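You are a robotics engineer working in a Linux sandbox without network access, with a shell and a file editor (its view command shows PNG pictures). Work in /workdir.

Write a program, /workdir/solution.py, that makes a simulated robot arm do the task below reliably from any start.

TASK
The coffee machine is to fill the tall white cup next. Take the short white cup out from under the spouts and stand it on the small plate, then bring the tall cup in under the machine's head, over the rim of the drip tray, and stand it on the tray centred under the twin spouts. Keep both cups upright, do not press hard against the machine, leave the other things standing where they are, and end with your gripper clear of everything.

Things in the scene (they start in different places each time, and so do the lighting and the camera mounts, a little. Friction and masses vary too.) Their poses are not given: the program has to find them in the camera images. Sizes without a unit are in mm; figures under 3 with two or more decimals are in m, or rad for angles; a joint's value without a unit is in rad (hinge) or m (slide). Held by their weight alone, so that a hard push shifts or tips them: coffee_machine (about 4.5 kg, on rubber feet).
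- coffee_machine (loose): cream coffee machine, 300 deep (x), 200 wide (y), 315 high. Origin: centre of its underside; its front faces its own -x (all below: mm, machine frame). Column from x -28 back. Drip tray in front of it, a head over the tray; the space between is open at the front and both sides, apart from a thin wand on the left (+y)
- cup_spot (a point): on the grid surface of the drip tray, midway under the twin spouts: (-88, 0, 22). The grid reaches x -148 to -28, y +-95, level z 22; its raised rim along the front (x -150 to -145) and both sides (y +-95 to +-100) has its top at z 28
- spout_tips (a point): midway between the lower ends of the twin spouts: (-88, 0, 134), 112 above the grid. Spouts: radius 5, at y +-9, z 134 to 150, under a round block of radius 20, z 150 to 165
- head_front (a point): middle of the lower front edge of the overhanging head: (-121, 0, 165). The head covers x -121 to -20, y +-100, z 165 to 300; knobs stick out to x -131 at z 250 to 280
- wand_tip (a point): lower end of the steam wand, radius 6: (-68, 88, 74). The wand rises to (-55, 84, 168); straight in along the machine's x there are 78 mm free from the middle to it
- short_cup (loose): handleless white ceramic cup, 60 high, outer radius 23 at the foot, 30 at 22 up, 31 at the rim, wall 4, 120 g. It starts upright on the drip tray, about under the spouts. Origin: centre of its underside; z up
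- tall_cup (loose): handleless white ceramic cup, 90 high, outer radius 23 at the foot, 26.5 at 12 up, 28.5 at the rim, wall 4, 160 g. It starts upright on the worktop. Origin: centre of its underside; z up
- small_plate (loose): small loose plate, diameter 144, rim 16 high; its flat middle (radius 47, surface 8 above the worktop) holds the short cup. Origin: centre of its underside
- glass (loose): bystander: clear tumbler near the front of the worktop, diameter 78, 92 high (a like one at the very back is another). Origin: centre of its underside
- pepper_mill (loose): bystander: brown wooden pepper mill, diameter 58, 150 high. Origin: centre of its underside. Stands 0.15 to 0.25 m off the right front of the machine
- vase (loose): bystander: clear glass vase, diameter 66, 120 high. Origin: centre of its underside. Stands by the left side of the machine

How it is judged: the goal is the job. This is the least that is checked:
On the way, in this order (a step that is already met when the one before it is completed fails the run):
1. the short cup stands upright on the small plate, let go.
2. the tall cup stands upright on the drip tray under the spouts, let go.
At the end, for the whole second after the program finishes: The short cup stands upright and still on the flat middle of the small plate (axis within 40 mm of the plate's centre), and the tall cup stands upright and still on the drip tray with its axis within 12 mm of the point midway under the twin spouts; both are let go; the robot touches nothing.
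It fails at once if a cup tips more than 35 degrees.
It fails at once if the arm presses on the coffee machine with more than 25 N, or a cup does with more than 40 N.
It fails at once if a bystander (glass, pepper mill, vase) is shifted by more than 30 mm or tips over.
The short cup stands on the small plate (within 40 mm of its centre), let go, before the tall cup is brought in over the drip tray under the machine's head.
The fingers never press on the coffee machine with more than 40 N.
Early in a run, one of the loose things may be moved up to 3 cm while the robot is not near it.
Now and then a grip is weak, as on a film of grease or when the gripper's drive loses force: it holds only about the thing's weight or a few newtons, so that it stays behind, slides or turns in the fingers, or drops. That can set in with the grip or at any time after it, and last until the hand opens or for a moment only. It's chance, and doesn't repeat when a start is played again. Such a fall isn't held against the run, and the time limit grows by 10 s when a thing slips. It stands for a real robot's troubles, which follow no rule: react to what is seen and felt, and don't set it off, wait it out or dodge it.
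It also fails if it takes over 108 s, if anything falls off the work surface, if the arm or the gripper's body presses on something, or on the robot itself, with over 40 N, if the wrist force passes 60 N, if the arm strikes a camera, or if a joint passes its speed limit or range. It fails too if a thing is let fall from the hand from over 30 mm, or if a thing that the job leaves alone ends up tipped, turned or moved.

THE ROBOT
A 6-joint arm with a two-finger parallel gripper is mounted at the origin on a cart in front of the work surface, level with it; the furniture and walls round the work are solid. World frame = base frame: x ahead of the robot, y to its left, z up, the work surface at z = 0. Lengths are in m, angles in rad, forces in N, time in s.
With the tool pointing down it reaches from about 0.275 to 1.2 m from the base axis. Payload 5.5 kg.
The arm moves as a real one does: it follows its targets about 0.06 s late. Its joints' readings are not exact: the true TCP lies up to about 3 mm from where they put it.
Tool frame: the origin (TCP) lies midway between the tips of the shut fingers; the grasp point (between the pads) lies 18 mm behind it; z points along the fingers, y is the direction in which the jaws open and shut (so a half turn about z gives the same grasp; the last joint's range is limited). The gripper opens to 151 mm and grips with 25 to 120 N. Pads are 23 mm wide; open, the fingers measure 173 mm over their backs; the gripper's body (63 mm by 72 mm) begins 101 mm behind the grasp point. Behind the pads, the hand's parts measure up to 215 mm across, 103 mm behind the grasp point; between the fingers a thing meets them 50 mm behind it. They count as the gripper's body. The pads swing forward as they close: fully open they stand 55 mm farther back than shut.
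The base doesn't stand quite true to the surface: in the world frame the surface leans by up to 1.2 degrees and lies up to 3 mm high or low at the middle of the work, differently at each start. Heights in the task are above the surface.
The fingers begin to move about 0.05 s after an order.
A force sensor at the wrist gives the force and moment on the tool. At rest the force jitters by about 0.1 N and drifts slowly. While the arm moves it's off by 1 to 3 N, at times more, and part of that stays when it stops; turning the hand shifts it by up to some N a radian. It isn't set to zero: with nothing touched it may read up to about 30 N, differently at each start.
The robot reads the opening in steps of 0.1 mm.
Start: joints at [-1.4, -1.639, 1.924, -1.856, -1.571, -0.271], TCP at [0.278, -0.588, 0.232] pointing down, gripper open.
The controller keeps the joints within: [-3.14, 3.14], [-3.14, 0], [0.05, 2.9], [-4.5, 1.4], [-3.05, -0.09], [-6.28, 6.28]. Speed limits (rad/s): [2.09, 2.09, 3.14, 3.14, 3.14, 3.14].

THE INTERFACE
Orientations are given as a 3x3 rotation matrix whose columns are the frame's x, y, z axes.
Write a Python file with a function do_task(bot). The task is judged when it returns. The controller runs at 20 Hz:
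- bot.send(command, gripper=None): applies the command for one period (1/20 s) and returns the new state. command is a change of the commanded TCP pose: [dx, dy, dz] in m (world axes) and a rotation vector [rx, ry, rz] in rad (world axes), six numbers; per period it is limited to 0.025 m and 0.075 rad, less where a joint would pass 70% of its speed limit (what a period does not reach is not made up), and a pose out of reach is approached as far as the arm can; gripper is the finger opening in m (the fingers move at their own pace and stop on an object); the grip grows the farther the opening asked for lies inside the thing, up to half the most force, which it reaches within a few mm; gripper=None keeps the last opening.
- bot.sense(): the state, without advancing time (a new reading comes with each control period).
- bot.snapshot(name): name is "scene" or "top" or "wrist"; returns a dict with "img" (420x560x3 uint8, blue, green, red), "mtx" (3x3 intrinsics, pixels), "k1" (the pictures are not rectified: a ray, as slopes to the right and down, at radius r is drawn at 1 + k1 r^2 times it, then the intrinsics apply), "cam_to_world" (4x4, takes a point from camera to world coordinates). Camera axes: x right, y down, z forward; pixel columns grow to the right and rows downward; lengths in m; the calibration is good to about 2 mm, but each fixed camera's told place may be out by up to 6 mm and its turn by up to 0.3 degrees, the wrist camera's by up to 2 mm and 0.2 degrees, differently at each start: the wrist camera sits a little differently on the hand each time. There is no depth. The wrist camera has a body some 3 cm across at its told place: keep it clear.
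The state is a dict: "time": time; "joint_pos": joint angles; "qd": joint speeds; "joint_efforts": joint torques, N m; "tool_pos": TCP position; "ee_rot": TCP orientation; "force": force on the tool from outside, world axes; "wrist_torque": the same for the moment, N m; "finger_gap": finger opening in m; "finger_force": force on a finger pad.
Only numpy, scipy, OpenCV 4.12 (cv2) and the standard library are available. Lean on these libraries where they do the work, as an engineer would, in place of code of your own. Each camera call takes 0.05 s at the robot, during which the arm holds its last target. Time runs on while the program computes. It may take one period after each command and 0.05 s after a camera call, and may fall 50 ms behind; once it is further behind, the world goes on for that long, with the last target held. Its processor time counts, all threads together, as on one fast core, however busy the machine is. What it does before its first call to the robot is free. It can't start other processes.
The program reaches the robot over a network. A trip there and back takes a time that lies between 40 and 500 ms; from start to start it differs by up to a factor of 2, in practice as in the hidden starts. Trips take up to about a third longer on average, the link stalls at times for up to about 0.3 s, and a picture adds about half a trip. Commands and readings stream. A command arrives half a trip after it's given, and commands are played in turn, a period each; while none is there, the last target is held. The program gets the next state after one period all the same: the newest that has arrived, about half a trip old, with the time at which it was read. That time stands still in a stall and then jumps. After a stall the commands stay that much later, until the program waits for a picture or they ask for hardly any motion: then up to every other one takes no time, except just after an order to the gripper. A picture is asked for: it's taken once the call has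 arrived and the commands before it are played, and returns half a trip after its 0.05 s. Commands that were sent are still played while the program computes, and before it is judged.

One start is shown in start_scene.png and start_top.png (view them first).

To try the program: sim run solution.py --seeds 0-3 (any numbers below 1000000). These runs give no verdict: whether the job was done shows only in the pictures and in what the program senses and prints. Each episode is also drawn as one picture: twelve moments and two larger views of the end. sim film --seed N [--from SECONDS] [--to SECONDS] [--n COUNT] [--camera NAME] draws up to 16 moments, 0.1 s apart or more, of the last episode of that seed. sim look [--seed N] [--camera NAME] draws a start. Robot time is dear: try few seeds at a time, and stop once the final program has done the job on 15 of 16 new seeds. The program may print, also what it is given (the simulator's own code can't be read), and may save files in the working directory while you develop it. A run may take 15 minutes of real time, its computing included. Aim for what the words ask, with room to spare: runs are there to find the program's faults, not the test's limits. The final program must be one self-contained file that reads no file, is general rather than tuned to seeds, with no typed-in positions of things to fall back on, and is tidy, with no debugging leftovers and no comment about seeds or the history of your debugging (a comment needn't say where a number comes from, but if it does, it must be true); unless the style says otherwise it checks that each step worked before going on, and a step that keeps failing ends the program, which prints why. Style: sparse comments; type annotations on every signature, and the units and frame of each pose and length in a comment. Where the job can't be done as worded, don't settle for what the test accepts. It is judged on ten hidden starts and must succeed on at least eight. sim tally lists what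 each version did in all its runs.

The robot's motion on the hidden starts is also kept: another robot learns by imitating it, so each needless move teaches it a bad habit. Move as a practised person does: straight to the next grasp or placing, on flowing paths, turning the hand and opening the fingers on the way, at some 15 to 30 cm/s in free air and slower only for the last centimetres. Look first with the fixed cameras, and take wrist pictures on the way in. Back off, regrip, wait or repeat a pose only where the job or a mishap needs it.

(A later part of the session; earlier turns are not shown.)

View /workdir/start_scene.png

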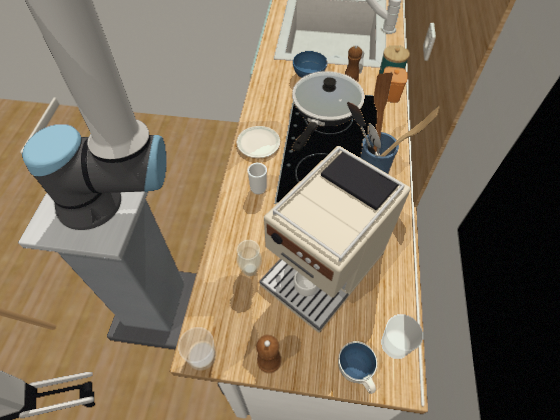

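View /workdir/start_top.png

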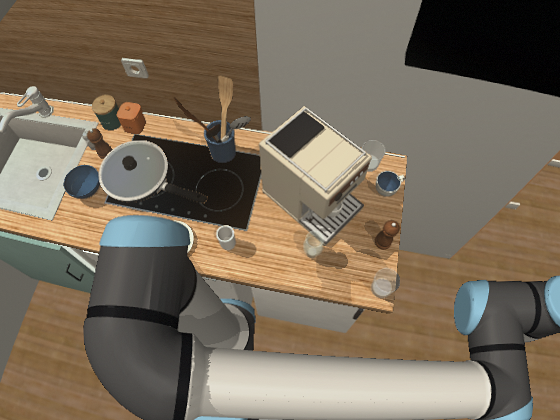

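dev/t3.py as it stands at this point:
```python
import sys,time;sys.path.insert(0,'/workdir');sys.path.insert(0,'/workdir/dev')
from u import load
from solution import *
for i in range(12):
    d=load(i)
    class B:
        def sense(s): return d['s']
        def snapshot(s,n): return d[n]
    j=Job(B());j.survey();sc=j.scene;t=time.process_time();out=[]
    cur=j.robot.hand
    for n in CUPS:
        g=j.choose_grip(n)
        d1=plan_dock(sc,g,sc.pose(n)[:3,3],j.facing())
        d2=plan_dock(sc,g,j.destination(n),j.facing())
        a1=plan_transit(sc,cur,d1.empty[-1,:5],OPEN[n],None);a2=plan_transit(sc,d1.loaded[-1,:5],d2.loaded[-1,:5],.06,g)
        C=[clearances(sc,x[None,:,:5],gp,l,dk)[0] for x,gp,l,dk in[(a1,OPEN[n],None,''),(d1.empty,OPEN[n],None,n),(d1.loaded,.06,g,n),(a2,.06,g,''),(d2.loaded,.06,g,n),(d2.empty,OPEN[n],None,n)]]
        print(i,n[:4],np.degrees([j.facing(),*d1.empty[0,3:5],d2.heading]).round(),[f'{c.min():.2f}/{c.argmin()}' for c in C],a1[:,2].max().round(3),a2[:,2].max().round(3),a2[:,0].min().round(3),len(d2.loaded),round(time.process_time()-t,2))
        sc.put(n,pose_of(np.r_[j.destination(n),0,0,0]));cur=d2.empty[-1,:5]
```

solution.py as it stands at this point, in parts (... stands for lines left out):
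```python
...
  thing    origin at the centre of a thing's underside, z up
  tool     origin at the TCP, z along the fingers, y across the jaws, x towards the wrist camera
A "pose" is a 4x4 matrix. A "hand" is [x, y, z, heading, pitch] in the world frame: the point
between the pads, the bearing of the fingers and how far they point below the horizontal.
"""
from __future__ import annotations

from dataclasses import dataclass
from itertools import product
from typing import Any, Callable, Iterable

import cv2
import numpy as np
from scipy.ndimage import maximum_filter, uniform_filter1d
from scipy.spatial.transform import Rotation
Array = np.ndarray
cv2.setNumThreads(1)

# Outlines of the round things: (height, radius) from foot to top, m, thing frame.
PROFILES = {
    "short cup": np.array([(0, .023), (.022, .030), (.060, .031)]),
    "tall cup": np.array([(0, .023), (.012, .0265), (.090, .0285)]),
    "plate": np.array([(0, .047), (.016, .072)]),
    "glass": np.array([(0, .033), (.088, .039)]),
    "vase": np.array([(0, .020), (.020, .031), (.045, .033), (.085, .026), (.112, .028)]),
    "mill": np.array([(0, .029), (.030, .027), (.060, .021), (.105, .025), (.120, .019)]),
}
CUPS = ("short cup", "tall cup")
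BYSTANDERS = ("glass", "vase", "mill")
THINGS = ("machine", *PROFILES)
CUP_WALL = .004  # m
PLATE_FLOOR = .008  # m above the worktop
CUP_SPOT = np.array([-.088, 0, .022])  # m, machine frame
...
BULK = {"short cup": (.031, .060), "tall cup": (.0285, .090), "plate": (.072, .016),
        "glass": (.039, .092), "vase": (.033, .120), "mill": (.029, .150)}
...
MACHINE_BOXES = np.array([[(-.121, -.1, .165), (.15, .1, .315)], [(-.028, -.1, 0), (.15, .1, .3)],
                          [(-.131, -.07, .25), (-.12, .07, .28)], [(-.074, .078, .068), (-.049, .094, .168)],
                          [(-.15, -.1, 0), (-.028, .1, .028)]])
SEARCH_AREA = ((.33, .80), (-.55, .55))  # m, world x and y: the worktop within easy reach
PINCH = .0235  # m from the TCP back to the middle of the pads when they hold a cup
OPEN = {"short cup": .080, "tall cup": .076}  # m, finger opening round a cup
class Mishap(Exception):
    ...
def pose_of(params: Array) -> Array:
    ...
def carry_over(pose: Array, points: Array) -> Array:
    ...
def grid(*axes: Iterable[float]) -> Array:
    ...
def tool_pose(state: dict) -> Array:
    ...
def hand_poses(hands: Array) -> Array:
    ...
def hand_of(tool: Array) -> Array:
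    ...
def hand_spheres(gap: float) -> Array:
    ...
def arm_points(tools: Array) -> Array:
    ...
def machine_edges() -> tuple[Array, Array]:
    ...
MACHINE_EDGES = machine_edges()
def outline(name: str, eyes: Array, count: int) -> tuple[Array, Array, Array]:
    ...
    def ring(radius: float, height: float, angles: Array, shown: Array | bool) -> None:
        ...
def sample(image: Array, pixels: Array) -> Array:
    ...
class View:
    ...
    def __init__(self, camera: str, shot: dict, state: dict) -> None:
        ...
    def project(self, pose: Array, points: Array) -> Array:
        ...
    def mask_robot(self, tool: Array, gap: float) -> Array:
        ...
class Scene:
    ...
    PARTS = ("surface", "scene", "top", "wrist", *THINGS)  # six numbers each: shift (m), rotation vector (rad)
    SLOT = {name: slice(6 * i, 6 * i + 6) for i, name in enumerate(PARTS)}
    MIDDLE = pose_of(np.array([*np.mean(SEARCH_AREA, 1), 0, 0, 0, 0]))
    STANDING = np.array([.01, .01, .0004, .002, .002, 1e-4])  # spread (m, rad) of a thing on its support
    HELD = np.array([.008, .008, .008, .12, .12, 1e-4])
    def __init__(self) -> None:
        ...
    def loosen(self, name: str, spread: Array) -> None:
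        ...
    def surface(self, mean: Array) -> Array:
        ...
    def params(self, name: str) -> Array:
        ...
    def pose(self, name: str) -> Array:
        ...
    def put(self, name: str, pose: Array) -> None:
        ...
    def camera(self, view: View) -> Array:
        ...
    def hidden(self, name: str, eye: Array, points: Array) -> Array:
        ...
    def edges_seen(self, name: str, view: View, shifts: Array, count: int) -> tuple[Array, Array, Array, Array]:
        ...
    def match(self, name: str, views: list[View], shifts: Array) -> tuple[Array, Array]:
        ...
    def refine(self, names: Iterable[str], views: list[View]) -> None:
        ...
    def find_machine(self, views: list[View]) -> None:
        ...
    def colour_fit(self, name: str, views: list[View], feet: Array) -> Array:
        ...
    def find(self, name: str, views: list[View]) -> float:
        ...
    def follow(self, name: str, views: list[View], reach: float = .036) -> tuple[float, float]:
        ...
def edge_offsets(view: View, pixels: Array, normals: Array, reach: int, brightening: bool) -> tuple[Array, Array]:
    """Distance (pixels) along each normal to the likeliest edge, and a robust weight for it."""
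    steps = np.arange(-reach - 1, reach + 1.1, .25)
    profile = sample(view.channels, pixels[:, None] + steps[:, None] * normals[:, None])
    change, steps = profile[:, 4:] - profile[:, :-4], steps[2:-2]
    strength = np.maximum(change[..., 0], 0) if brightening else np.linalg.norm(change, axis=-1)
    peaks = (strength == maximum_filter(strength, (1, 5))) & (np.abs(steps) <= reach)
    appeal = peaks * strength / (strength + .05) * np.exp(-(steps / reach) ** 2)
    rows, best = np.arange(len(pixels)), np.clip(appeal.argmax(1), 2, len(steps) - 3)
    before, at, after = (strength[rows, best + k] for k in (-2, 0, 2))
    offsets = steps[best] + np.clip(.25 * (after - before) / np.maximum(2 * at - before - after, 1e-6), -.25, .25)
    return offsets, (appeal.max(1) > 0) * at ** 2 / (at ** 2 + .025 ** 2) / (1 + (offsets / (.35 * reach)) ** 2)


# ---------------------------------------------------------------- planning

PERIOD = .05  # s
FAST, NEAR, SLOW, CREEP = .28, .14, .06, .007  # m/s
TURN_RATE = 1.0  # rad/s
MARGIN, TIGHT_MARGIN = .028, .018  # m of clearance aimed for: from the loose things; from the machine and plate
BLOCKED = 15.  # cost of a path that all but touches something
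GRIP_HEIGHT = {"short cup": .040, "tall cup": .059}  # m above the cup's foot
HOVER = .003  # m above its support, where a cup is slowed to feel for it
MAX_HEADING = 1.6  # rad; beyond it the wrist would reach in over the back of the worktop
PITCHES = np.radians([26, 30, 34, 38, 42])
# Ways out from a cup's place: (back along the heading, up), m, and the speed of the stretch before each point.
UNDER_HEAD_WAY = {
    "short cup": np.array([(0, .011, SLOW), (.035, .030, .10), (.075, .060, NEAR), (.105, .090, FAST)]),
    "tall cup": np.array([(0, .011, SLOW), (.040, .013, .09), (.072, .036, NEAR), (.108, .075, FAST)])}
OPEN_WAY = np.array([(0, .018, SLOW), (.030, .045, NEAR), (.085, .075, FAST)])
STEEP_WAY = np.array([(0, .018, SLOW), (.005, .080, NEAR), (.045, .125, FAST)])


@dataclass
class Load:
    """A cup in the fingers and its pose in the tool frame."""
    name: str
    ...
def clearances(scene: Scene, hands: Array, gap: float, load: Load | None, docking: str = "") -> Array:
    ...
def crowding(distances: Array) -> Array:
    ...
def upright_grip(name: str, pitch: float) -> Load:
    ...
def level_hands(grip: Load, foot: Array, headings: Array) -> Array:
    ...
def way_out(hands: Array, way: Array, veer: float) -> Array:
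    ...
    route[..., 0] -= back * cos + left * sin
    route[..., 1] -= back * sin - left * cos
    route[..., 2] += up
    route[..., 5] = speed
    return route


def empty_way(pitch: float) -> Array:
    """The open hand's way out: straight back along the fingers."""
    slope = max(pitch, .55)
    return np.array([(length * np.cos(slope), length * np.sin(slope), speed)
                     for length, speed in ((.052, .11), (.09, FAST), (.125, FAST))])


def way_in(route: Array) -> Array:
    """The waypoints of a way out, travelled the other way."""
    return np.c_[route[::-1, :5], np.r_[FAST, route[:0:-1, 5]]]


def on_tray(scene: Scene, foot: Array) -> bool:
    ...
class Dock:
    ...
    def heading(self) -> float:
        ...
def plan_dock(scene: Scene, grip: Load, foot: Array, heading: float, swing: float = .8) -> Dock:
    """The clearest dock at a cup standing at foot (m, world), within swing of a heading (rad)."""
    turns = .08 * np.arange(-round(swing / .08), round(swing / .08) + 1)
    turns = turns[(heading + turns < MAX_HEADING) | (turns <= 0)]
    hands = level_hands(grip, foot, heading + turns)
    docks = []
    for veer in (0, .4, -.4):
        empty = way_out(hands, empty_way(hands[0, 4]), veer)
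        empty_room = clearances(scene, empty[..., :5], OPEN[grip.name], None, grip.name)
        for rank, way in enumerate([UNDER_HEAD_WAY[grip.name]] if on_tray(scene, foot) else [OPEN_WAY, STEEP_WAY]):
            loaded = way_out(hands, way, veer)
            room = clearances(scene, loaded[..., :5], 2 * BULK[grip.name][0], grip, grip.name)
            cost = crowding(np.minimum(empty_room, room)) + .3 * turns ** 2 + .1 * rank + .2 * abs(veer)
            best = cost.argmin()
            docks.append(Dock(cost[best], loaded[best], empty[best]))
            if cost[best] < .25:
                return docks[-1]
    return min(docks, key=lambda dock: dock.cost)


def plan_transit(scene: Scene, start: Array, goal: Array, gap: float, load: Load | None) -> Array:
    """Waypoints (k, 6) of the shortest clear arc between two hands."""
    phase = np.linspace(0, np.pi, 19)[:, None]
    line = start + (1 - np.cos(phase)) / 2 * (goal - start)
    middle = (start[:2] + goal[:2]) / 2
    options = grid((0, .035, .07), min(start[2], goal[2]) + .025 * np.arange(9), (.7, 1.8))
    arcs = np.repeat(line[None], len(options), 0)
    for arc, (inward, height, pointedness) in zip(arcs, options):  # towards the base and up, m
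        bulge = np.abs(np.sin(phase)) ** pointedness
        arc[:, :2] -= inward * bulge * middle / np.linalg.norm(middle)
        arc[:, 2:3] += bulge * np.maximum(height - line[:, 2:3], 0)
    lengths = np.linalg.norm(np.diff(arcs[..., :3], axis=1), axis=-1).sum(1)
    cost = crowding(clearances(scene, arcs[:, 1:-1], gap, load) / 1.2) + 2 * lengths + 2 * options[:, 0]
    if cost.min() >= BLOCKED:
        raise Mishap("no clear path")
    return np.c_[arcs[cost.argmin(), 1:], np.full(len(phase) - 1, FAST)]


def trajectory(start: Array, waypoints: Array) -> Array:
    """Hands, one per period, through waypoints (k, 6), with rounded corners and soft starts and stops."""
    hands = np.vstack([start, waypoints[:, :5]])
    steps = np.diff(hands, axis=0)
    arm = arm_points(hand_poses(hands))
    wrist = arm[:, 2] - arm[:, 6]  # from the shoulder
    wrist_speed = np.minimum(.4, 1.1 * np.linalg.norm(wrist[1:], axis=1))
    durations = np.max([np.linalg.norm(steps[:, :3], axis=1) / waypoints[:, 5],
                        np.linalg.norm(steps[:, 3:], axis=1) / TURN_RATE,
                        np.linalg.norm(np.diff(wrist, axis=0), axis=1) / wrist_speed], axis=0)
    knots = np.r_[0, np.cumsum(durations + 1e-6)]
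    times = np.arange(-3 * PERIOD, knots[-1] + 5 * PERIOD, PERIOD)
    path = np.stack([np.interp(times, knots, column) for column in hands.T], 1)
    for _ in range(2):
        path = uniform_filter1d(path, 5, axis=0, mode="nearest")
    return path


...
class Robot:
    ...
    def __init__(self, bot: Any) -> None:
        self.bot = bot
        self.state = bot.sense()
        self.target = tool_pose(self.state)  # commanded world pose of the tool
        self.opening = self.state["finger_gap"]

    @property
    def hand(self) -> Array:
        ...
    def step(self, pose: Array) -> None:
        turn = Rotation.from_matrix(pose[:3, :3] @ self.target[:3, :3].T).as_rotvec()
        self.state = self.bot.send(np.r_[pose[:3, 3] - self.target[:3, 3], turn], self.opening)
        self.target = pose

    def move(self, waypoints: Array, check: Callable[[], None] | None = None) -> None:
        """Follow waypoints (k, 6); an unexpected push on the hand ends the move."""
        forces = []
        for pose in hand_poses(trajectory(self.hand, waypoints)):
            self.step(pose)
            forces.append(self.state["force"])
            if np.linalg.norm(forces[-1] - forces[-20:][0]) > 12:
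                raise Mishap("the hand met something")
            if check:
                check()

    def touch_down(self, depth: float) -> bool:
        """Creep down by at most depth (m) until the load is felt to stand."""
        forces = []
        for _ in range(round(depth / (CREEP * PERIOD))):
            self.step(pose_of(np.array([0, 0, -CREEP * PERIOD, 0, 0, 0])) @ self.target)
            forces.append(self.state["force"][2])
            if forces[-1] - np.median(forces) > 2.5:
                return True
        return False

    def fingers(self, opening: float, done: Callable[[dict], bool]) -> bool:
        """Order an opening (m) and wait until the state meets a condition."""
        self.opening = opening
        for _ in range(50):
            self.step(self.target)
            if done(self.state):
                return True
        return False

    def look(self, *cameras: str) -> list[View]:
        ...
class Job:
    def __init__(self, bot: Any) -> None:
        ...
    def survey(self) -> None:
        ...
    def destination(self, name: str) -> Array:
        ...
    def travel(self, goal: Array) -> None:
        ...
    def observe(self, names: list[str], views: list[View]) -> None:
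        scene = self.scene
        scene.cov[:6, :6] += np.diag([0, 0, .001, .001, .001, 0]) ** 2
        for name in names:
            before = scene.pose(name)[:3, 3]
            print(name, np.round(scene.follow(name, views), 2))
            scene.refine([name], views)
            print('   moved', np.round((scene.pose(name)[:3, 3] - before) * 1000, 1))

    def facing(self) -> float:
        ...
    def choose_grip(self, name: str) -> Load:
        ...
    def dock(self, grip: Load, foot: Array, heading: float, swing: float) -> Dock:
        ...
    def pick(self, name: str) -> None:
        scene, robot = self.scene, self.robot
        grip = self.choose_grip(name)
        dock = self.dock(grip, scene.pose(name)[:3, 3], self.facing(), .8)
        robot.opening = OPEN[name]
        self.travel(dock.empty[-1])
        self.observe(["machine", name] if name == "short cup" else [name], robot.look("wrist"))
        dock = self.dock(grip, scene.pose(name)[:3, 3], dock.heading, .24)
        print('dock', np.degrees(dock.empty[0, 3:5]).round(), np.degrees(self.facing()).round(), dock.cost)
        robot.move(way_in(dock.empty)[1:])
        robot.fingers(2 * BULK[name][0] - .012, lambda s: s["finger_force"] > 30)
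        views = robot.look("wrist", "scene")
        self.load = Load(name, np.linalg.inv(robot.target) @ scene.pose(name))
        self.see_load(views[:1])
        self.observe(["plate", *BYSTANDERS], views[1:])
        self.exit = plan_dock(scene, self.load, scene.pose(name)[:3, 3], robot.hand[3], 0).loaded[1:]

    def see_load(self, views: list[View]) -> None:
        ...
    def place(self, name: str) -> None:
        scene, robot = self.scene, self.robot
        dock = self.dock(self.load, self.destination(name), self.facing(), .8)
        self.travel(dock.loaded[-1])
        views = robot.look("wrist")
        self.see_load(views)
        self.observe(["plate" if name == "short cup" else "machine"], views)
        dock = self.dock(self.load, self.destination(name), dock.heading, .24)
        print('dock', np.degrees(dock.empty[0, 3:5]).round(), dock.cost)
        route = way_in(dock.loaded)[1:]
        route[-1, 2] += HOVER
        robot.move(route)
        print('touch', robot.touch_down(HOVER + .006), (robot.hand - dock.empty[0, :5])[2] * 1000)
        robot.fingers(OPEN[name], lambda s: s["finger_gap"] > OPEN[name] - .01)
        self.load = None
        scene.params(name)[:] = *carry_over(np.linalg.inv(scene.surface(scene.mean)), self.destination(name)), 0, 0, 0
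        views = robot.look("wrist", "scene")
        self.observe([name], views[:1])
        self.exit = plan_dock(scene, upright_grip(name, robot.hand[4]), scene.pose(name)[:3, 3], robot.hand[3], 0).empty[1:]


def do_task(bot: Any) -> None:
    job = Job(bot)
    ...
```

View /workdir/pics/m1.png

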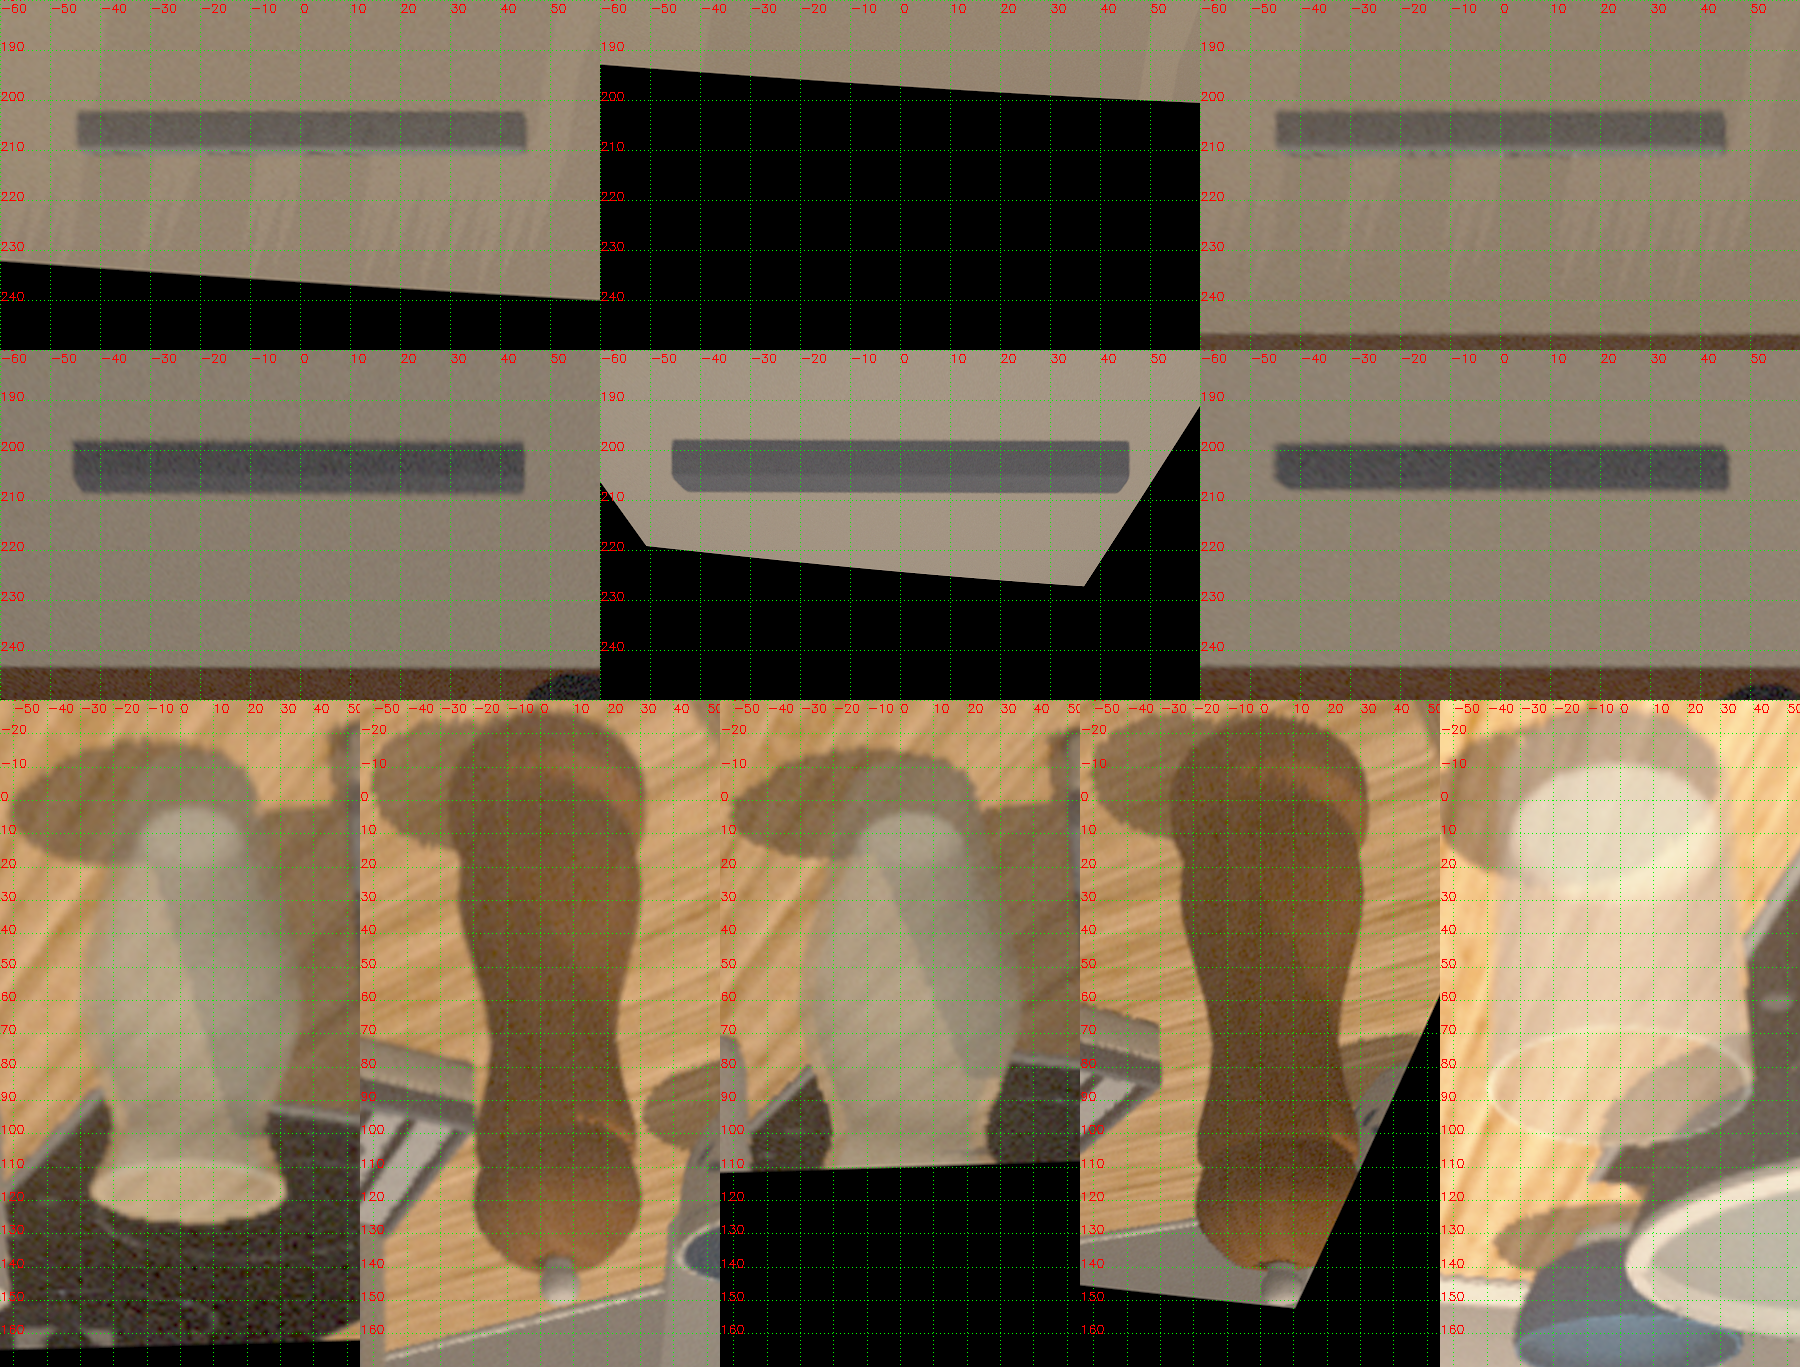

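```bash
cd /workdir; python3 - <<'E'
s=open('dev/part1.py').read()
s=s.replace("(.088, .039)","(.092, .039)")
s=s.replace("[(0, .020), (.020, .031), (.045, .033), (.085, .026), (.112, .028)]","[(0, .019), (.020, .024), (.055, .033), (.100, .023), (.118, .029)]")
s=s.replace("[(0, .029), (.030, .027), (.060, .021), (.105, .025), (.120, .019)]","[(0, .029), (.035, .027), (.070, .019), (.100, .024), (.124, .024)]")
s=s.replace(".282)",".284)").replace(".242)",".244)")
open('dev/part1.py','w').write(s)
s=open('dev/part2.py').read()
s=s.replace("from","from",1)
s=s.replace("FAST, NEAR, SLOW, CREEP = .28, .14, .06, .007","FAST, NEAR, SLOW = .28, .14, .06")
s=s.replace("HOVER = .003  # m above its support, where a cup is slowed to feel for it","HOVER = .0035  # m above its support, from where a cup feels its way down\nLEAD = .0009  # m by which the order may then run ahead of the arm; this bounds the contact force")
s=s.replace('''OPEN_WAY = np.array([(0, .018, SLOW), (.030, .045, NEAR), (.085, .075, FAST)])
STEEP_WAY = np.array([(0, .018, SLOW), (.005, .080, NEAR), (.045, .125, FAST)])''','''UPWARD_WAY = np.array([(0, .015, SLOW), (0, .045, NEAR)])''')
a=s.index("def empty_way");b=s.index("def way_in")
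s=s[:a]+'''def empty_way(slope: float) -> Array:
    """The open hand's way out, back and up at a slope (rad)."""
    return np.array([(length * np.cos(slope), length * np.sin(slope), speed)
                     for length, speed in ((.055, .11), (.085, FAST), (.12, FAST))])


'''+s[b:]
a=s.index("    docks = []");b=s.index("def plan_transit")
s=s[:a]+'''    if on_tray(scene, foot):
        ways = [(UNDER_HEAD_WAY[grip.name], max(hands[0, 4], .55), veer) for veer in (0, .4, -.4)]
    else:
        ways = [(UPWARD_WAY, .9, 0)]
    docks = []
    for way, slope, veer in ways:
        loaded, empty = way_out(hands, way, veer), way_out(hands, empty_way(slope), veer)
        room = np.minimum(clearances(scene, empty[..., :5], OPEN[grip.name], None, grip.name),
                          clearances(scene, loaded[..., :5], 2 * BULK[grip.name][0], grip, grip.name))
        cost = crowding(room) + .4 * turns ** 2 + .2 * abs(veer)
        best = cost.argmin()
        docks.append(Dock(cost[best], loaded[best], empty[best]))
        if cost[best] < .2:
            break
    return min(docks, key=lambda dock: dock.cost)


'''+s[b:]
a=s.index("    phase = np.linspace(0, np.pi, 19)");b=s.index("def trajectory")
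s=s[:a]+'''    share = (1 - np.cos(np.linspace(0, np.pi, 19)))[:, None] / 2
    line = start + share * (goal - start)
    middle = (start[:2] + goal[:2]) / 2
    bulges = [share ** a * (1 - share) ** b for a, b in ((.35, .35), (.9, .9), (.4, 1.3), (1.3, .4))]
    arcs, efforts = [], []
    for bulge, inward, rise in product(bulges, (0, .04, .08, .12), .03 * np.arange(7)):  # towards the base, up; m
        arc, bulge = line.copy(), bulge / bulge.max()
        arc[:, :2] -= inward * bulge * middle / np.linalg.norm(middle)
        arc[:, 2:3] += rise * bulge
        arcs.append(arc)
        efforts.append(2 * np.linalg.norm(np.diff(arc[:, :3], axis=0), axis=1).sum() + inward + rise)
    best = (np.inf, line)
    for batch in np.array_split(np.argsort(efforts), 8):
        if efforts[batch[0]] > best[0]:
            break
        tried = np.array(arcs)[batch]
        cost = crowding(clearances(scene, tried[:, 1:-1], gap, load) / 1.15) + np.array(efforts)[batch]
        if cost.min() < best[0]:
            best = (cost.min(), tried[cost.argmin()])
    if best[0] >= BLOCKED:
        raise Mishap("no clear path")
    return np.c_[best[1][1:], np.full(len(share) - 1, FAST)]


'''+s[b:]
# load vs plate when starting close
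s=s.replace("""        self.opening = self.state["finger_gap"]
""","""        self.opening = self.state["finger_gap"]
        self.forces = deque([self.state["force"]], maxlen=16)  # the last readings, N, world axes
""")
s=s.replace("        self.target = pose\n","        self.target = pose\n        self.forces.append(self.state[\"force\"])\n")
s=s.replace("""        forces = []
        for pose in hand_poses(trajectory(self.hand, waypoints)):
            self.step(pose)
            forces.append(self.state["force"])
            if np.linalg.norm(forces[-1] - forces[-20:][0]) > 12:
""","""        self.forces = deque([self.state["force"]], maxlen=16)
        for pose in hand_poses(trajectory(self.hand, waypoints)):
            self.step(pose)
            if np.linalg.norm(self.forces[-1] - self.forces[0]) > 15:
""")
a=s.index("    def touch_down");b=s.index("    def fingers")
s=s[:a]+'''    def touch_down(self, depth: float) -> bool:
        """Creep down by at most depth (m) until the load is felt to stand."""
        floor, unloaded = self.target[2, 3] - depth, np.median(self.forces, axis=0)[2]
        for _ in range(70):
            if self.state["force"][2] - unloaded > 3.5:
                return True
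            if self.state["tool_pos"][2] < floor + .0002:
                break
            pose = self.target.copy()
            pose[2, 3] = np.clip(max(self.state["tool_pos"][2] - LEAD, floor), pose[2, 3] - .0004, pose[2, 3])
            self.step(pose)
        return False

'''+s[b:]
s=s.replace("""            print(name, np.round(scene.follow(name, views), 2))
            scene.refine([name], views)
            print('   moved', np.round((scene.pose(name)[:3, 3] - before) * 1000, 1))""","""            q = scene.follow(name, views)
            if q[1] > .3 and name not in BYSTANDERS:
                scene.refine([name], views)
            d = np.round((scene.pose(name)[:3, 3] - before) * 1000, 1)
            if name not in BYSTANDERS or np.abs(d).max() > 6: print(f"{self.robot.state['time']:.1f}", name, np.round(q, 2), d)""")
s=s.replace('self.observe(["plate", *BYSTANDERS], views[1:])','self.observe([n for n in THINGS if n != name and n != "short cup"], views[1:])')
s=s.replace("""        views = robot.look("wrist")
        self.see_load(views)
        self.observe(["plate" if name == "short cup" else "machine"], views)""","""        views = robot.look("wrist", "scene")
        self.see_load(views[:1])
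        if name == "short cup":
            self.observe(["plate"], views)""")
s=s.replace("""        self.observe([name], views[:1])
""","""        self.observe([name], views[:1])
        self.observe([n for n in THINGS if n != name and n != "short cup"], views[1:])
""")
s=s.replace(".empty[1:]\n\n\ndef do_task",".empty[1:]\n        if name == 'short cup': self.exit = self.exit[:2]\n\n\ndef do_task")
open('dev/part2.py','w').write(s)
E
sed -i 's/^from dataclasses/from collections import deque\nfrom dataclasses/' dev/part1.py
cat dev/part1.py dev/part2.py > solution.py; cat solution.py dev/rec.py > dev/cur.py;OMP_NUM_THREADS=1 python3 dev/t3.py
```

```text
0 shor [52. 38. 26. 52.] ['1.02/8', '1.02/8', '0.91/5', '1.22/6', '0.82/6', '0.94/6'] 0.255 0.151 0.443 3 0.07
0 tall [52. 61. 26. 38.] ['1.57/9', '1.35/0', '1.35/0', '1.04/8', '1.19/1', '1.10/7'] 0.178 0.155 0.411 5 0.19
1 shor [59. 41. 26. 59.] ['1.10/8', '0.99/9', '0.92/5', '1.22/6', '0.82/6', '0.94/6'] 0.255 0.15 0.425 3 0.08
1 tall [59. 59. 26. 41.] ['1.48/9', '1.20/0', '1.20/0', '0.90/8', '1.16/1', '1.13/8'] 0.178 0.234 0.468 5 0.2
2 shor [60. 51. 42. 69.] ['0.75/8', '0.75/8', '0.83/5', '1.22/6', '0.73/6', '0.91/6'] 0.255 0.218 0.43 3 0.16
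2 tall [60. 60. 26. 41.] ['1.30/10', '4.33/7', '4.52/7', '1.28/8', '1.06/1', '0.89/8'] 0.147 0.153 0.425 5 0.28
3 shor [62. 48. 26. 62.] ['0.97/8', '0.97/8', '0.91/5', '1.22/6', '0.82/6', '0.94/6'] 0.255 0.151 0.455 3 0.08
3 tall [62. 75. 30. 48.] ['1.45/9', '0.87/0', '0.87/0', '1.15/0', '0.83/1', '1.09/7'] 0.175 0.224 0.381 5 0.22
4 shor [68. 91. 42. 68.] ['0.54/8', '0.54/8', '0.56/1', '1.03/1', '0.73/6', '0.91/6'] 0.255 0.202 0.446 3 0.17
4 tall [68. 72. 30. 40.] ['1.42/9', '0.72/0', '0.72/0', '0.90/8', '0.50/8', '0.50/8'] 0.179 0.313 0.424 5 0.34
5 shor [55. 46. 26. 55.] ['1.17/8', '1.02/5', '0.91/5', '1.22/6', '0.82/6', '0.94/6'] 0.254 0.148 0.433 3 0.08
5 tall [55. 69. 30. 46.] ['1.55/9', '0.84/0', '0.84/0', '1.04/1', '0.98/1', '1.28/7'] 0.178 0.251 0.412 5 0.21
6 shor [68. 49. 42. 68.] ['0.53/8', '0.50/8', '0.68/8', '0.97/9', '0.73/6', '0.91/6'] 0.255 0.219 0.449 3 0.16
6 tall [68. 68. 26. 45.] ['1.62/9', '4.86/7', '5.05/7', '0.97/8', '0.62/8', '0.54/8'] 0.179 0.166 0.426 5 0.29
7 shor [55. 37. 26. 64.] ['1.28/8', '1.03/5', '0.91/5', '1.22/6', '0.82/6', '0.94/6'] 0.254 0.228 0.453 3 0.1
7 tall [55. 78. 26. 37.] ['2.22/11', '1.09/10', '1.09/10', '1.09/8', '1.05/1', '1.27/4'] 0.157 0.225 0.412 5 0.25
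8 shor [56. 47. 26. 56.] ['0.99/8', '0.99/8', '0.93/5', '1.22/6', '0.82/6', '0.94/6'] 0.255 0.151 0.443 3 0.08
8 tall [56. 74. 34. 52.] ['1.57/9', '1.08/9', '1.08/9', '1.02/8', '0.90/1', '0.91/7'] 0.178 0.225 0.439 5 0.21
9 shor [65. 51. 42. 65.] ['1.02/8', '0.90/8', '0.84/5', '1.19/8', '0.73/6', '0.91/6'] 0.255 0.173 0.457 3 0.12
9 tall [65. 74. 34. 46.] ['1.50/9', '1.05/0', '1.05/0', '0.87/8', '0.57/1', '0.77/8'] 0.179 0.254 0.43 5 0.3
10 shor [54. 31. 26. 63.] ['0.99/8', '0.96/9', '0.91/5', '1.22/6', '0.82/6', '0.94/6'] 0.254 0.15 0.43 3 0.1
10 tall [54. 77. 26. 31.] ['2.21/11', '1.16/10', '1.16/10', '1.07/8', '1.02/1', '1.06/4'] 0.158 0.226 0.428 5 0.25
11 shor [62. 53. 42. 71.] ['1.16/8', '1.01/5', '0.83/5', '1.22/6', '0.73/6', '0.91/6'] 0.255 0.218 0.398 3 0.11
11 tall [62. 67. 26. 39.] ['1.43/7', '1.47/0', '1.47/0', '1.28/8', '0.98/1', '1.00/7'] 0.151 0.235 0.461 5 0.25
```

```bash
cd /workdir; sim run dev/cur.py --seeds 3-10 2>&1 | tee dev/out1.txt | cut -c1-170
```

```text
seed 3: ran (30.33 s, 2.64 s of it while the program computed)
  peaks (forces smoothed over 0.04 s; joint_speed as a share of its limit): {'wrist_N': 14.02, 'joint_speed': 0.55}
  printed:
    log 26494273
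    5.1 machine [0.4  0.34] [-1.4  3.7 -0.2]
    5.1 short cup [0.37 0.96] [-2.  -1.  -1.4]
    dock [48. 26.] 62.0 0.028648870377832706
    in hand [ 1.7  1.  -1. ] [ 0.3 -0.1] (array([0.38422495]), array([0.52083333])) 0.059856
    7.3 machine [0.51 0.5 ] [ 1.  -3.6  0. ]
    7.3 tall cup [0.63 1.  ] [ 0.2 -0.2 -0.1]
    7.3 plate [0.5  0.38] [-19.2   0.1  -0.4]
    in hand [ 1.6  1.4 -1.4] [-0.7  0.6] (array([0.52224933]), array([0.52083333])) 0.059856
    10.3 plate [0.59 0.62] [-0.   0.8  0.1]
    dock [62. 27.] 0.06558613525713887
    touch True 0.033432747151881936
    13.1 short cup [0.48 0.96] [ 1.3  0.9 -0.4]
    13.1 machine [0.56 0.81] [0.1 0.1 0.1]
    13.1 tall cup [0.64 1.  ] [ 0.   0.1 -0.1]
    13.1 plate [0.58 0.54] [-0.1  0.4  0. ]
    17.2 tall cup [0.69 0.96] [-2.2  7.4 -2.6]
    dock [80. 30.] 62.0 0.053705431291981715
    in hand [1.  0.3 0.9] [-0.1  0.2] (array([0.59289869]), array([0.45833333])) 0.053824
    19.4 machine [0.57 0.81] [0.  0.1 0.1]
    19.4 plate [0.72 1.  ] [-0.4 -0.5  0.1]
    in hand [0.7 0.2 0.4] [-0.9  0.4] (array([0.61781134]), array([0.47916667])) 0.053824
    dock [48. 30.] 0.09230097925759662
    touch True -0.923468528761795
    27.3 tall cup [0.31 0.85] [ 1.4 -1.2  0.4]
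    27.3 machine [0.53 0.49] [-0.  -0.1  0. ]
    27.3 plate [0.58 0.42] [ 0.6 -0.7  0. ]
    28.9 machine [0.39 0.41] [-1.7  3.4  1.8]
    28.9 tall cup [0.44 0.96] [-0.6 -0.7 -0.5]
    [ 1.93041064 -5.14117231 -0.51490232]
seed 4: ran (35.98 s, 2.8 s of it while the program computed)
  peaks (forces smoothed over 0.04 s; joint_speed as a share of its limit): {'wrist_N': 14.69, 'joint_speed': 0.58}
  printed:
    log 26494243
    6.2 machine [0.36 0.47] [3.3 2.7 1.4]
    6.2 short cup [0.5  0.92] [ 8.8  6.3 -0.9]
    dock [86. 42.] 69.0 0.604725902440203
    in hand [-0.1  0.9 -1.7] [-0.7  0.1] (array([0.37319742]), array([0.29166667])) 0.060204
    8.7 machine [0.52 0.44] [-3.3 -4.7  0.1]
    8.7 tall cup [0.64 1.  ] [ 0.  -0.2 -0.1]
    8.7 plate [0. 0.] [0. 0. 0.]
    in hand [ 0.3  1.9 -2.1] [ 0.4 -0.1] (array([0.54520921]), array([0.41666667])) 0.060088
    12.5 plate [0.59 0.62] [-8.  15.8  0. ]
    dock [68. 42.] 0.12207768347764117
    touch True -0.09156689372222943
    15.9 short cup [0.43 0.71] [-0.2  0.7 -0.9]
    15.9 machine [0.59 0.79] [-0.3  0.6  0. ]
    15.9 tall cup [0.64 1.  ] [-0.   0.3 -0.1]
    15.9 plate [0.57 0.54] [0.1 0.1 0. ]
    20.0 tall cup [0.65 0.96] [ 5.3  3.6 -1.8]
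    dock [73. 30.] 68.0 0.21854662101711714
    in hand [-0.3  0.1  1.4] [0.2 0.1] (array([0.56877097]), array([0.4375])) 0.052432
    22.4 machine [0.6  0.79] [-0.1  0.1  0.1]
    22.4 plate [0.7 1. ] [-0.5 -0.8  0.2]
    in hand [-1.6  2.   2.9] [2.7 0.6] (array([0.31052427]), array([0.41666667])) 0.052432
    dock [41. 29.] 1.1716824942112185
    touch True -5.163213569991012
    32.6 tall cup [0.39 0.9 ] [ 2.4  1.7 -0.5]
    32.6 machine [0.55 0.52] [-0.  -0.1  0.1]
    32.6 plate [0.56 0.46] [ 0.3 -1.2 -0. ]
    34.4 machine [0.42 0.35] [4.8 4.7 1.6]
    34.4 tall cup [0.41 0.94] [-0.8 -0.8 -0.6]
    [-4.10286472 -4.11361887 -0.4686331 ]
seed 5: ran (29.8 s, 2.54 s of it while the program computed)
  peaks (forces smoothed over 0.04 s; joint_speed as a share of its limit): {'wrist_N': 14.02, 'joint_speed': 0.58}
  printed:
    log 26494370
    5.0 machine [0.44 0.33] [0.2 5.8 0.5]
    5.0 short cup [0.55 0.96] [ 6.3 -2.  -1. ]
    dock [41. 26.] 55.0 0.030776811961285847
    in hand [ 1.1  0.5 -0.9] [-0.  0.] (array([0.57708962]), array([0.52083333])) 0.058928
    7.2 machine [0.53 0.49] [-0.5 -6.  -0.1]
    7.2 tall cup [0.61 1.  ] [-0.2  0.4 -0.1]
    7.2 plate [0.54 0.46] [ 19.9 -14.2  -0.2]
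    in hand [ 0.9  0.9 -1.4] [-0.5  0.5] (array([0.6147087]), array([0.52083333])) 0.058928
    10.2 plate [0.58 0.67] [-0.1  0.3  0. ]
    dock [55. 27.] 0.06408062545049796
    touch True 0.4477668008487645
    12.8 short cup [0.64 0.96] [ 0.6  1.  -0.2]
    12.8 machine [0.58 0.81] [-0.1  0.1  0.1]
    12.8 tall cup [0.61 1.  ] [-0.1  1.1  0. ]
    12.8 plate [0.59 0.58] [-0.   0.1  0. ]
    16.9 tall cup [0.66 0.96] [-0.2  7.4 -2.5]
    dock [74. 30.] 55.0 0.021404928064351385
    in hand [0.5 0.4 0.8] [0.  0.3] (array([0.57735871]), array([0.4375])) 0.053244
    19.0 machine [0.59 0.81] [-0.   0.1  0.2]
    19.0 plate [0.71 1.  ] [-0.5 -0.   0.1]
    in hand [0.1 1.2 0.3] [-0.3  0.4] (array([0.60740859]), array([0.4375])) 0.053244
    dock [46. 31.] 0.027232484311708462
    touch True -1.0414530808205147
    26.7 tall cup [0.53 0.83] [0.7 0.3 0.1]
    26.7 machine [0.54 0.51] [0.  0.  0.1]
    26.7 plate [0.63 0.58] [ 0.6 -0.3 -0. ]
    28.3 machine [0.4  0.41] [-0.4  5.3  2.2]
    28.3 tall cup [0.57 0.96] [-0.7 -1.1 -0.6]
    [-0.21740331 -6.44499972 -0.69359226]
seed 6: ran (32.37 s, 2.74 s of it while the program computed)
  peaks (forces smoothed over 0.04 s; joint_speed as a share of its limit): {'wrist_N': 11.02, 'joint_speed': 0.49}
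  printed:
    log 26494243
    5.2 machine [0.42 0.43] [-4.7  0.4  1. ]
    5.2 short cup [0.53 0.96] [-8.1  0.2 -0.6]
    dock [49. 42.] 68.0 0.8670692259812876
    in hand [ 1.2  0.5 -1.2] [0.2 0.2] (array([0.52407063]), array([0.39583333])) 0.058812
    7.6 machine [0.54 0.49] [ 2.8 -1.7  0.1]
    7.6 tall cup [0. 0.] [0. 0. 0.]
    7.6 plate [0.67 1.  ] [-17.6  -9.6   0.4]
    in hand [ 0.2  0.9 -1.6] [0.2 0.1] (array([0.53802863]), array([0.375])) 0.058812
    12.7 plate [0.59 0.62] [ 0.8 -0.3  0. ]
    dock [73. 42.] 0.12172531726250467
    touch True 1.0695856415627452
    15.7 short cup [0.44 0.71] [0.5 0.1 0.2]
    15.7 machine [0.61 0.79] [ 0.2  0.2 -0.1]
    15.7 tall cup [0.66 0.88] [ 0.3 -0.  -0.1]
    15.7 plate [0.58 0.58] [0.3 0.1 0. ]
    20.0 tall cup [0.64 0.96] [-1.2  3.2 -1.8]
    dock [68. 26.] 68.0 0.0
    in hand [-0.1  0.3  0.7] [-0.  -0.1] (array([0.57404608]), array([0.41666667])) 0.053592
    22.5 machine [0.6  0.79] [0.  0.1 0.2]
    22.5 plate [0.68 0.88] [-0.7 -0.2  0.1]
    in hand [-0.3  0.7  0.2] [ 0.3 -0.2] (array([0.60390337]), array([0.4375])) 0.053592
    dock [45. 26.] 0.7569052905095786
    touch True -1.736488169928635
    29.2 tall cup [0.52 0.85] [-0.6 -0.9 -0.5]
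    29.2 machine [0.55 0.49] [-0.1  0.   0.1]
    29.2 plate [0.68 0.88] [-0.  -0.1  0.1]
    30.8 machine [0.35 0.36] [-4.   0.8  2. ]
    30.8 tall cup [0.51 0.9 ] [-0.8 -0.8 -0.7]
    [ 1.6561274  -2.86408696 -0.73368562]
seed 7: ran (29.57 s, 2.26 s of it while the program computed)
  peaks (forces smoothed over 0.04 s; joint_speed as a share of its limit): {'wrist_N': 15.87, 'joint_speed': 0.52}
  printed:
    log 26540336
    4.6 machine [0.39 0.31] [-0.7  1.8  0.9]
    4.6 short cup [0.48 0.96] [ 7.3 -4.7 -0.9]
    dock [32. 26.] 55.0 0.02722394079652399
    in hand [ 1.2  1.1 -0.5] [-0.2 -0.1] (array([0.47591843]), array([0.52083333])) 0.05858
    6.8 machine [0.52 0.49] [ 0.5 -2.3  0.1]
    6.8 tall cup [0.58 1.  ] [22.6  7.8  0.2]
    6.8 plate [0.65 0.92] [ 0.3 -0.1  0.1]
    in hand [-0.   1.5 -0.6] [-0.7  0.7] (array([0.57027435]), array([0.52083333])) 0.05858
    10.8 plate [0.45 0.38] [ 0.7 -0.8  0. ]
    dock [64. 27.] 0.06478583275997916
    touch True -0.758954658015551
    14.2 short cup [0.55 0.96] [-0.1  1.4 -0.9]
    14.2 machine [0.56 0.81] [0.1 0.4 0. ]
    14.2 tall cup [0.62 1.  ] [ 0.   0.3 -0. ]
    14.2 plate [0.45 0.38] [0.3 0.4 0. ]
    16.4 tall cup [0.7  0.96] [-2.1  1.2 -1.3]
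    dock [78. 26.] 55.0 0.00256
    in hand [-0.1  0.3  1.2] [-0.1  0. ] (array([0.60322856]), array([0.45833333])) 0.053824
    18.7 machine [0.56 0.81] [0.  0.2 0.1]
    18.7 plate [0.49 0.46] [-1.5  0.6 -0. ]
    in hand [-0.2  0.6  0.9] [-1.3  0.2] (array([0.61472798]), array([0.45833333])) 0.053824
    dock [37. 27.] 0.01823629274032579
    touch True -0.7932012787317394
    26.5 tall cup [0.41 0.85] [ 0.3 -0.3  0.7]
    26.5 machine [0.53 0.53] [ 0.  -0.1  0. ]
    26.5 plate [0.61 0.79] [ 0.1 -0.2  0. ]
    28.1 machine [0.38 0.38] [-1.7  2.   2. ]
    28.1 tall cup [0.39 0.96] [-0.8 -1.1 -0.5]
    [ 0.13525089 -2.86673467 -0.59022655]
seed 8: ran (30.01 s, 2.43 s of it while the program computed)
  peaks (forces smoothed over 0.04 s; joint_speed as a share of its limit): {'wrist_N': 19.21, 'joint_speed': 0.55}
  printed:
    log 26541126
    5.0 machine [0.47 0.33] [-5.6  4.  -0.4]
    5.0 short cup [0.49 0.96] [-6.4  9.2 -1.1]
    dock [47. 26.] 56.0 0.01798992466880658
    in hand [ 0.8  1.6 -1.5] [0.1 0.4] (array([0.54148951]), array([0.52083333])) 0.059276
    7.2 machine [0.5  0.52] [ 5.1 -4.6  0. ]
    7.2 tall cup [0.62 1.  ] [ 0.  -0.9  0. ]
    7.2 plate [0.51 0.38] [18.   4.2 -0.1]
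    in hand [ 0.4  1.5 -1.3] [0.  0.2] (array([0.56385346]), array([0.52083333])) 0.059276
    10.1 plate [0.61 0.62] [-0.1  0.4  0. ]
    dock [56. 26.] 0.06076733777873831
    touch True 0.6839565418537696
    12.8 short cup [0.57 0.96] [0.1 0.9 0.3]
    12.8 machine [0.58 0.81] [-0.   0.   0.1]
    12.8 tall cup [0.63 1.  ] [0.  1.1 0.1]
    12.8 plate [0.61 0.62] [-0.1  0.3  0. ]
    16.8 tall cup [0.66 0.96] [-6.1  3.9 -2.9]
    dock [74. 34.] 56.0 0.0
    in hand [-0.8  0.4  1. ] [0.  0.2] (array([0.60197584]), array([0.45833333])) 0.05394
    18.9 machine [0.58 0.81] [0.  0.2 0.1]
    18.9 plate [0.71 1.  ] [-0.4 -0.1  0.1]
    in hand [-0.9  0.9  0.5] [ 0.3 -0.1] (array([0.61919741]), array([0.45833333])) 0.05394
    dock [51. 34.] 0.058419895256627316
    touch True -1.813302348173701
    27.0 tall cup [0.53 0.85] [-0.8 -0.5 -0.3]
    27.0 machine [0.51 0.49] [-0.1 -0.1  0.1]
    27.0 plate [0.47 0.29] [0. 0. 0.]
    28.5 machine [0.37 0.42] [-5.5  4.   2.2]
    28.5 tall cup [0.54 0.96] [-0.5 -1.4 -0.5]
    [ 3.86303251 -6.14599731 -0.59075612]
seed 9: ran (28.93 s, 2.46 s of it while the program computed)
  peaks (forces smoothed over 0.04 s; joint_speed as a share of its limit): {'wrist_N': 15.2, 'joint_speed': 0.55}
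  printed:
    log 26546054
    4.8 machine [0.42 0.44] [-2.6 -1.4 -0.3]
    4.8 short cup [0.53 0.92] [-7.9  5.3 -0.8]
    dock [56. 42.] 65.0 0.2410709538176079
    in hand [-0.4 -3.4  0.4] [-2.9  1.7] (array([0.32524898]), array([0.52083333])) 0.059508
    6.9 machine [0.56 0.49] [1.5 0.1 0. ]
    6.9 tall cup [0.65 1.  ] [ 0.   0.2 -0. ]
    6.9 plate [-0.05  0.25] [0. 0. 0.]
    in hand [ 1.3  1.1 -2.4] [ 0.4 -0. ] (array([0.55101359]), array([0.41666667])) 0.059392
    9.8 plate [0.57 0.58] [-13.1  19.8   0.1]
    dock [65. 41.] 0.12129225864203122
    touch True 0.8469096507788612
    12.3 short cup [0.49 0.75] [ 0.8  0.4 -0.7]
    12.3 machine [0.61 0.79] [0.1 0.4 0.1]
    12.3 tall cup [0.65 1.  ] [-0.1  0.3 -0.1]
    12.3 plate [0.58 0.54] [ 0.2 -0.   0. ]
    16.2 tall cup [0.69 0.96] [-2.3 -2.  -2.9]
    dock [74. 34.] 65.0 0.0011915605907791603
    in hand [0.6 0.2 0.5] [0.  0.2] (array([0.60686911]), array([0.47916667])) 0.053824
    18.2 machine [0.61 0.79] [0.  0.2 0.1]
    18.2 plate [0.7 1. ] [-0.5 -0.4  0.1]
    in hand [ 0.2  0.6 -0.2] [1.1 0. ] (array([0.59323618]), array([0.45833333])) 0.053824
    dock [46. 33.] 0.5704984097811157
    touch True -0.9865490730154719
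    25.9 tall cup [0.5  0.85] [-0.3 -1.1 -0.2]
    25.9 machine [0.56 0.47] [-0.  -0.1  0.1]
    25.9 plate [0.3  0.17] [0. 0. 0.]
    27.5 machine [0.42 0.39] [-1.5 -0.2  1.9]
    27.5 tall cup [0.53 0.96] [-0.2 -0.5 -0.6]
    [ 0.22938418 -1.57922397 -0.58759757]
seed 10: stopped at 24.37 s: the program stopped with an error, or used up its computing time (24.37 s, 2.24 s of it while the program computed)
  peaks (forces smoothed over 0.04 s; joint_speed as a share of its limit): {'wrist_N': 22.92, 'joint_speed': 0.4}
  printed:
    Traceback (most recent call last):
      File "/workdir/dev/cur.py", line 829, in do_task
        try: _do_task(B())
             ~~~~~~~~^^^^^
      File "/workdir/dev/cur.py", line 810, in do_task
        job.place(name)
        ~~~~~~~~~^^^^^^
      File "/workdir/dev/cur.py", line 793, in place
        robot.move(route)
        ~~~~~~~~~~^^^^^^^
      File "/workdir/dev/cur.py", line 663, in move
        raise Mishap("the hand met something")
    program.Mishap: the hand met something
    log 26569306
    4.7 machine [0.41 0.3 ] [-4.6  1.8 -0.6]
    4.7 short cup [0.59 0.96] [ 3.2 -1.9 -1. ]
    dock [31. 26.] 55.0 0.040118897589599384
    in hand [ 0.3  2.5 -0.9] [-0.   0.5] (array([0.56668045]), array([0.5])) 0.059856
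    7.2 machine [0.53 0.5 ] [ 3.8 -2.1  0.1]
    7.2 tall cup [0.61 1.  ] [-14.1  10.2   0.3]
    7.2 plate [0.7 1. ] [ 0.2 -0.3  0.1]
    in hand [-0.8  2.1 -0.9] [-0.4 -0.1] (array([0.55467875]), array([0.5])) 0.059856
    11.1 plate [0.54 0.54] [ 0.1 -0.7 -0. ]
    dock [63. 26.] 0.06063783010041176
    touch True -1.0954951659493395
    14.4 short cup [0.45 0.96] [-0.9  1.7 -1.3]
    14.4 machine [0.59 0.81] [-0.1  0.2  0.2]
    14.4 tall cup [0.64 1.  ] [-0.1  0.4  0. ]
    14.4 plate [0.53 0.42] [-0.   0.6  0. ]
    16.7 tall cup [0.69 0.96] [-6.2 -1.8 -1. ]
    dock [81. 26.] 54.0 0.00256
    in hand [-1.7  1.1  0.5] [-0.1  0.1] (array([0.5995733]), array([0.45833333])) 0.053128
    18.8 machine [0.59 0.81] [-0.   0.   0.2]
    18.8 plate [0.62 0.62] [ 0.1 -0.2 -0. ]
    in hand [-2.3 -7.1  2.1] [-4.3 -0.3] (array([0.36210069]), array([0.4375])) 0.052548
    dock [31. 26.] 0.0007897299889990063
seed 3 drawn, picture: /workdir/pics/film_23_3.png
seed 4 drawn, picture: /workdir/pics/film_23_4.png
seed 5 drawn, picture: /workdir/pics/film_23_5.png
seed 6 drawn, picture: /workdir/pics/film_23_6.png
seed 7 drawn, picture: /workdir/pics/film_23_7.png
seed 8 drawn, picture: /workdir/pics/film_23_8.png
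seed 9 drawn, picture: /workdir/pics/film_23_9.png
seed 10 drawn, picture: /workdir/pics/film_23_10.png
8 run
```

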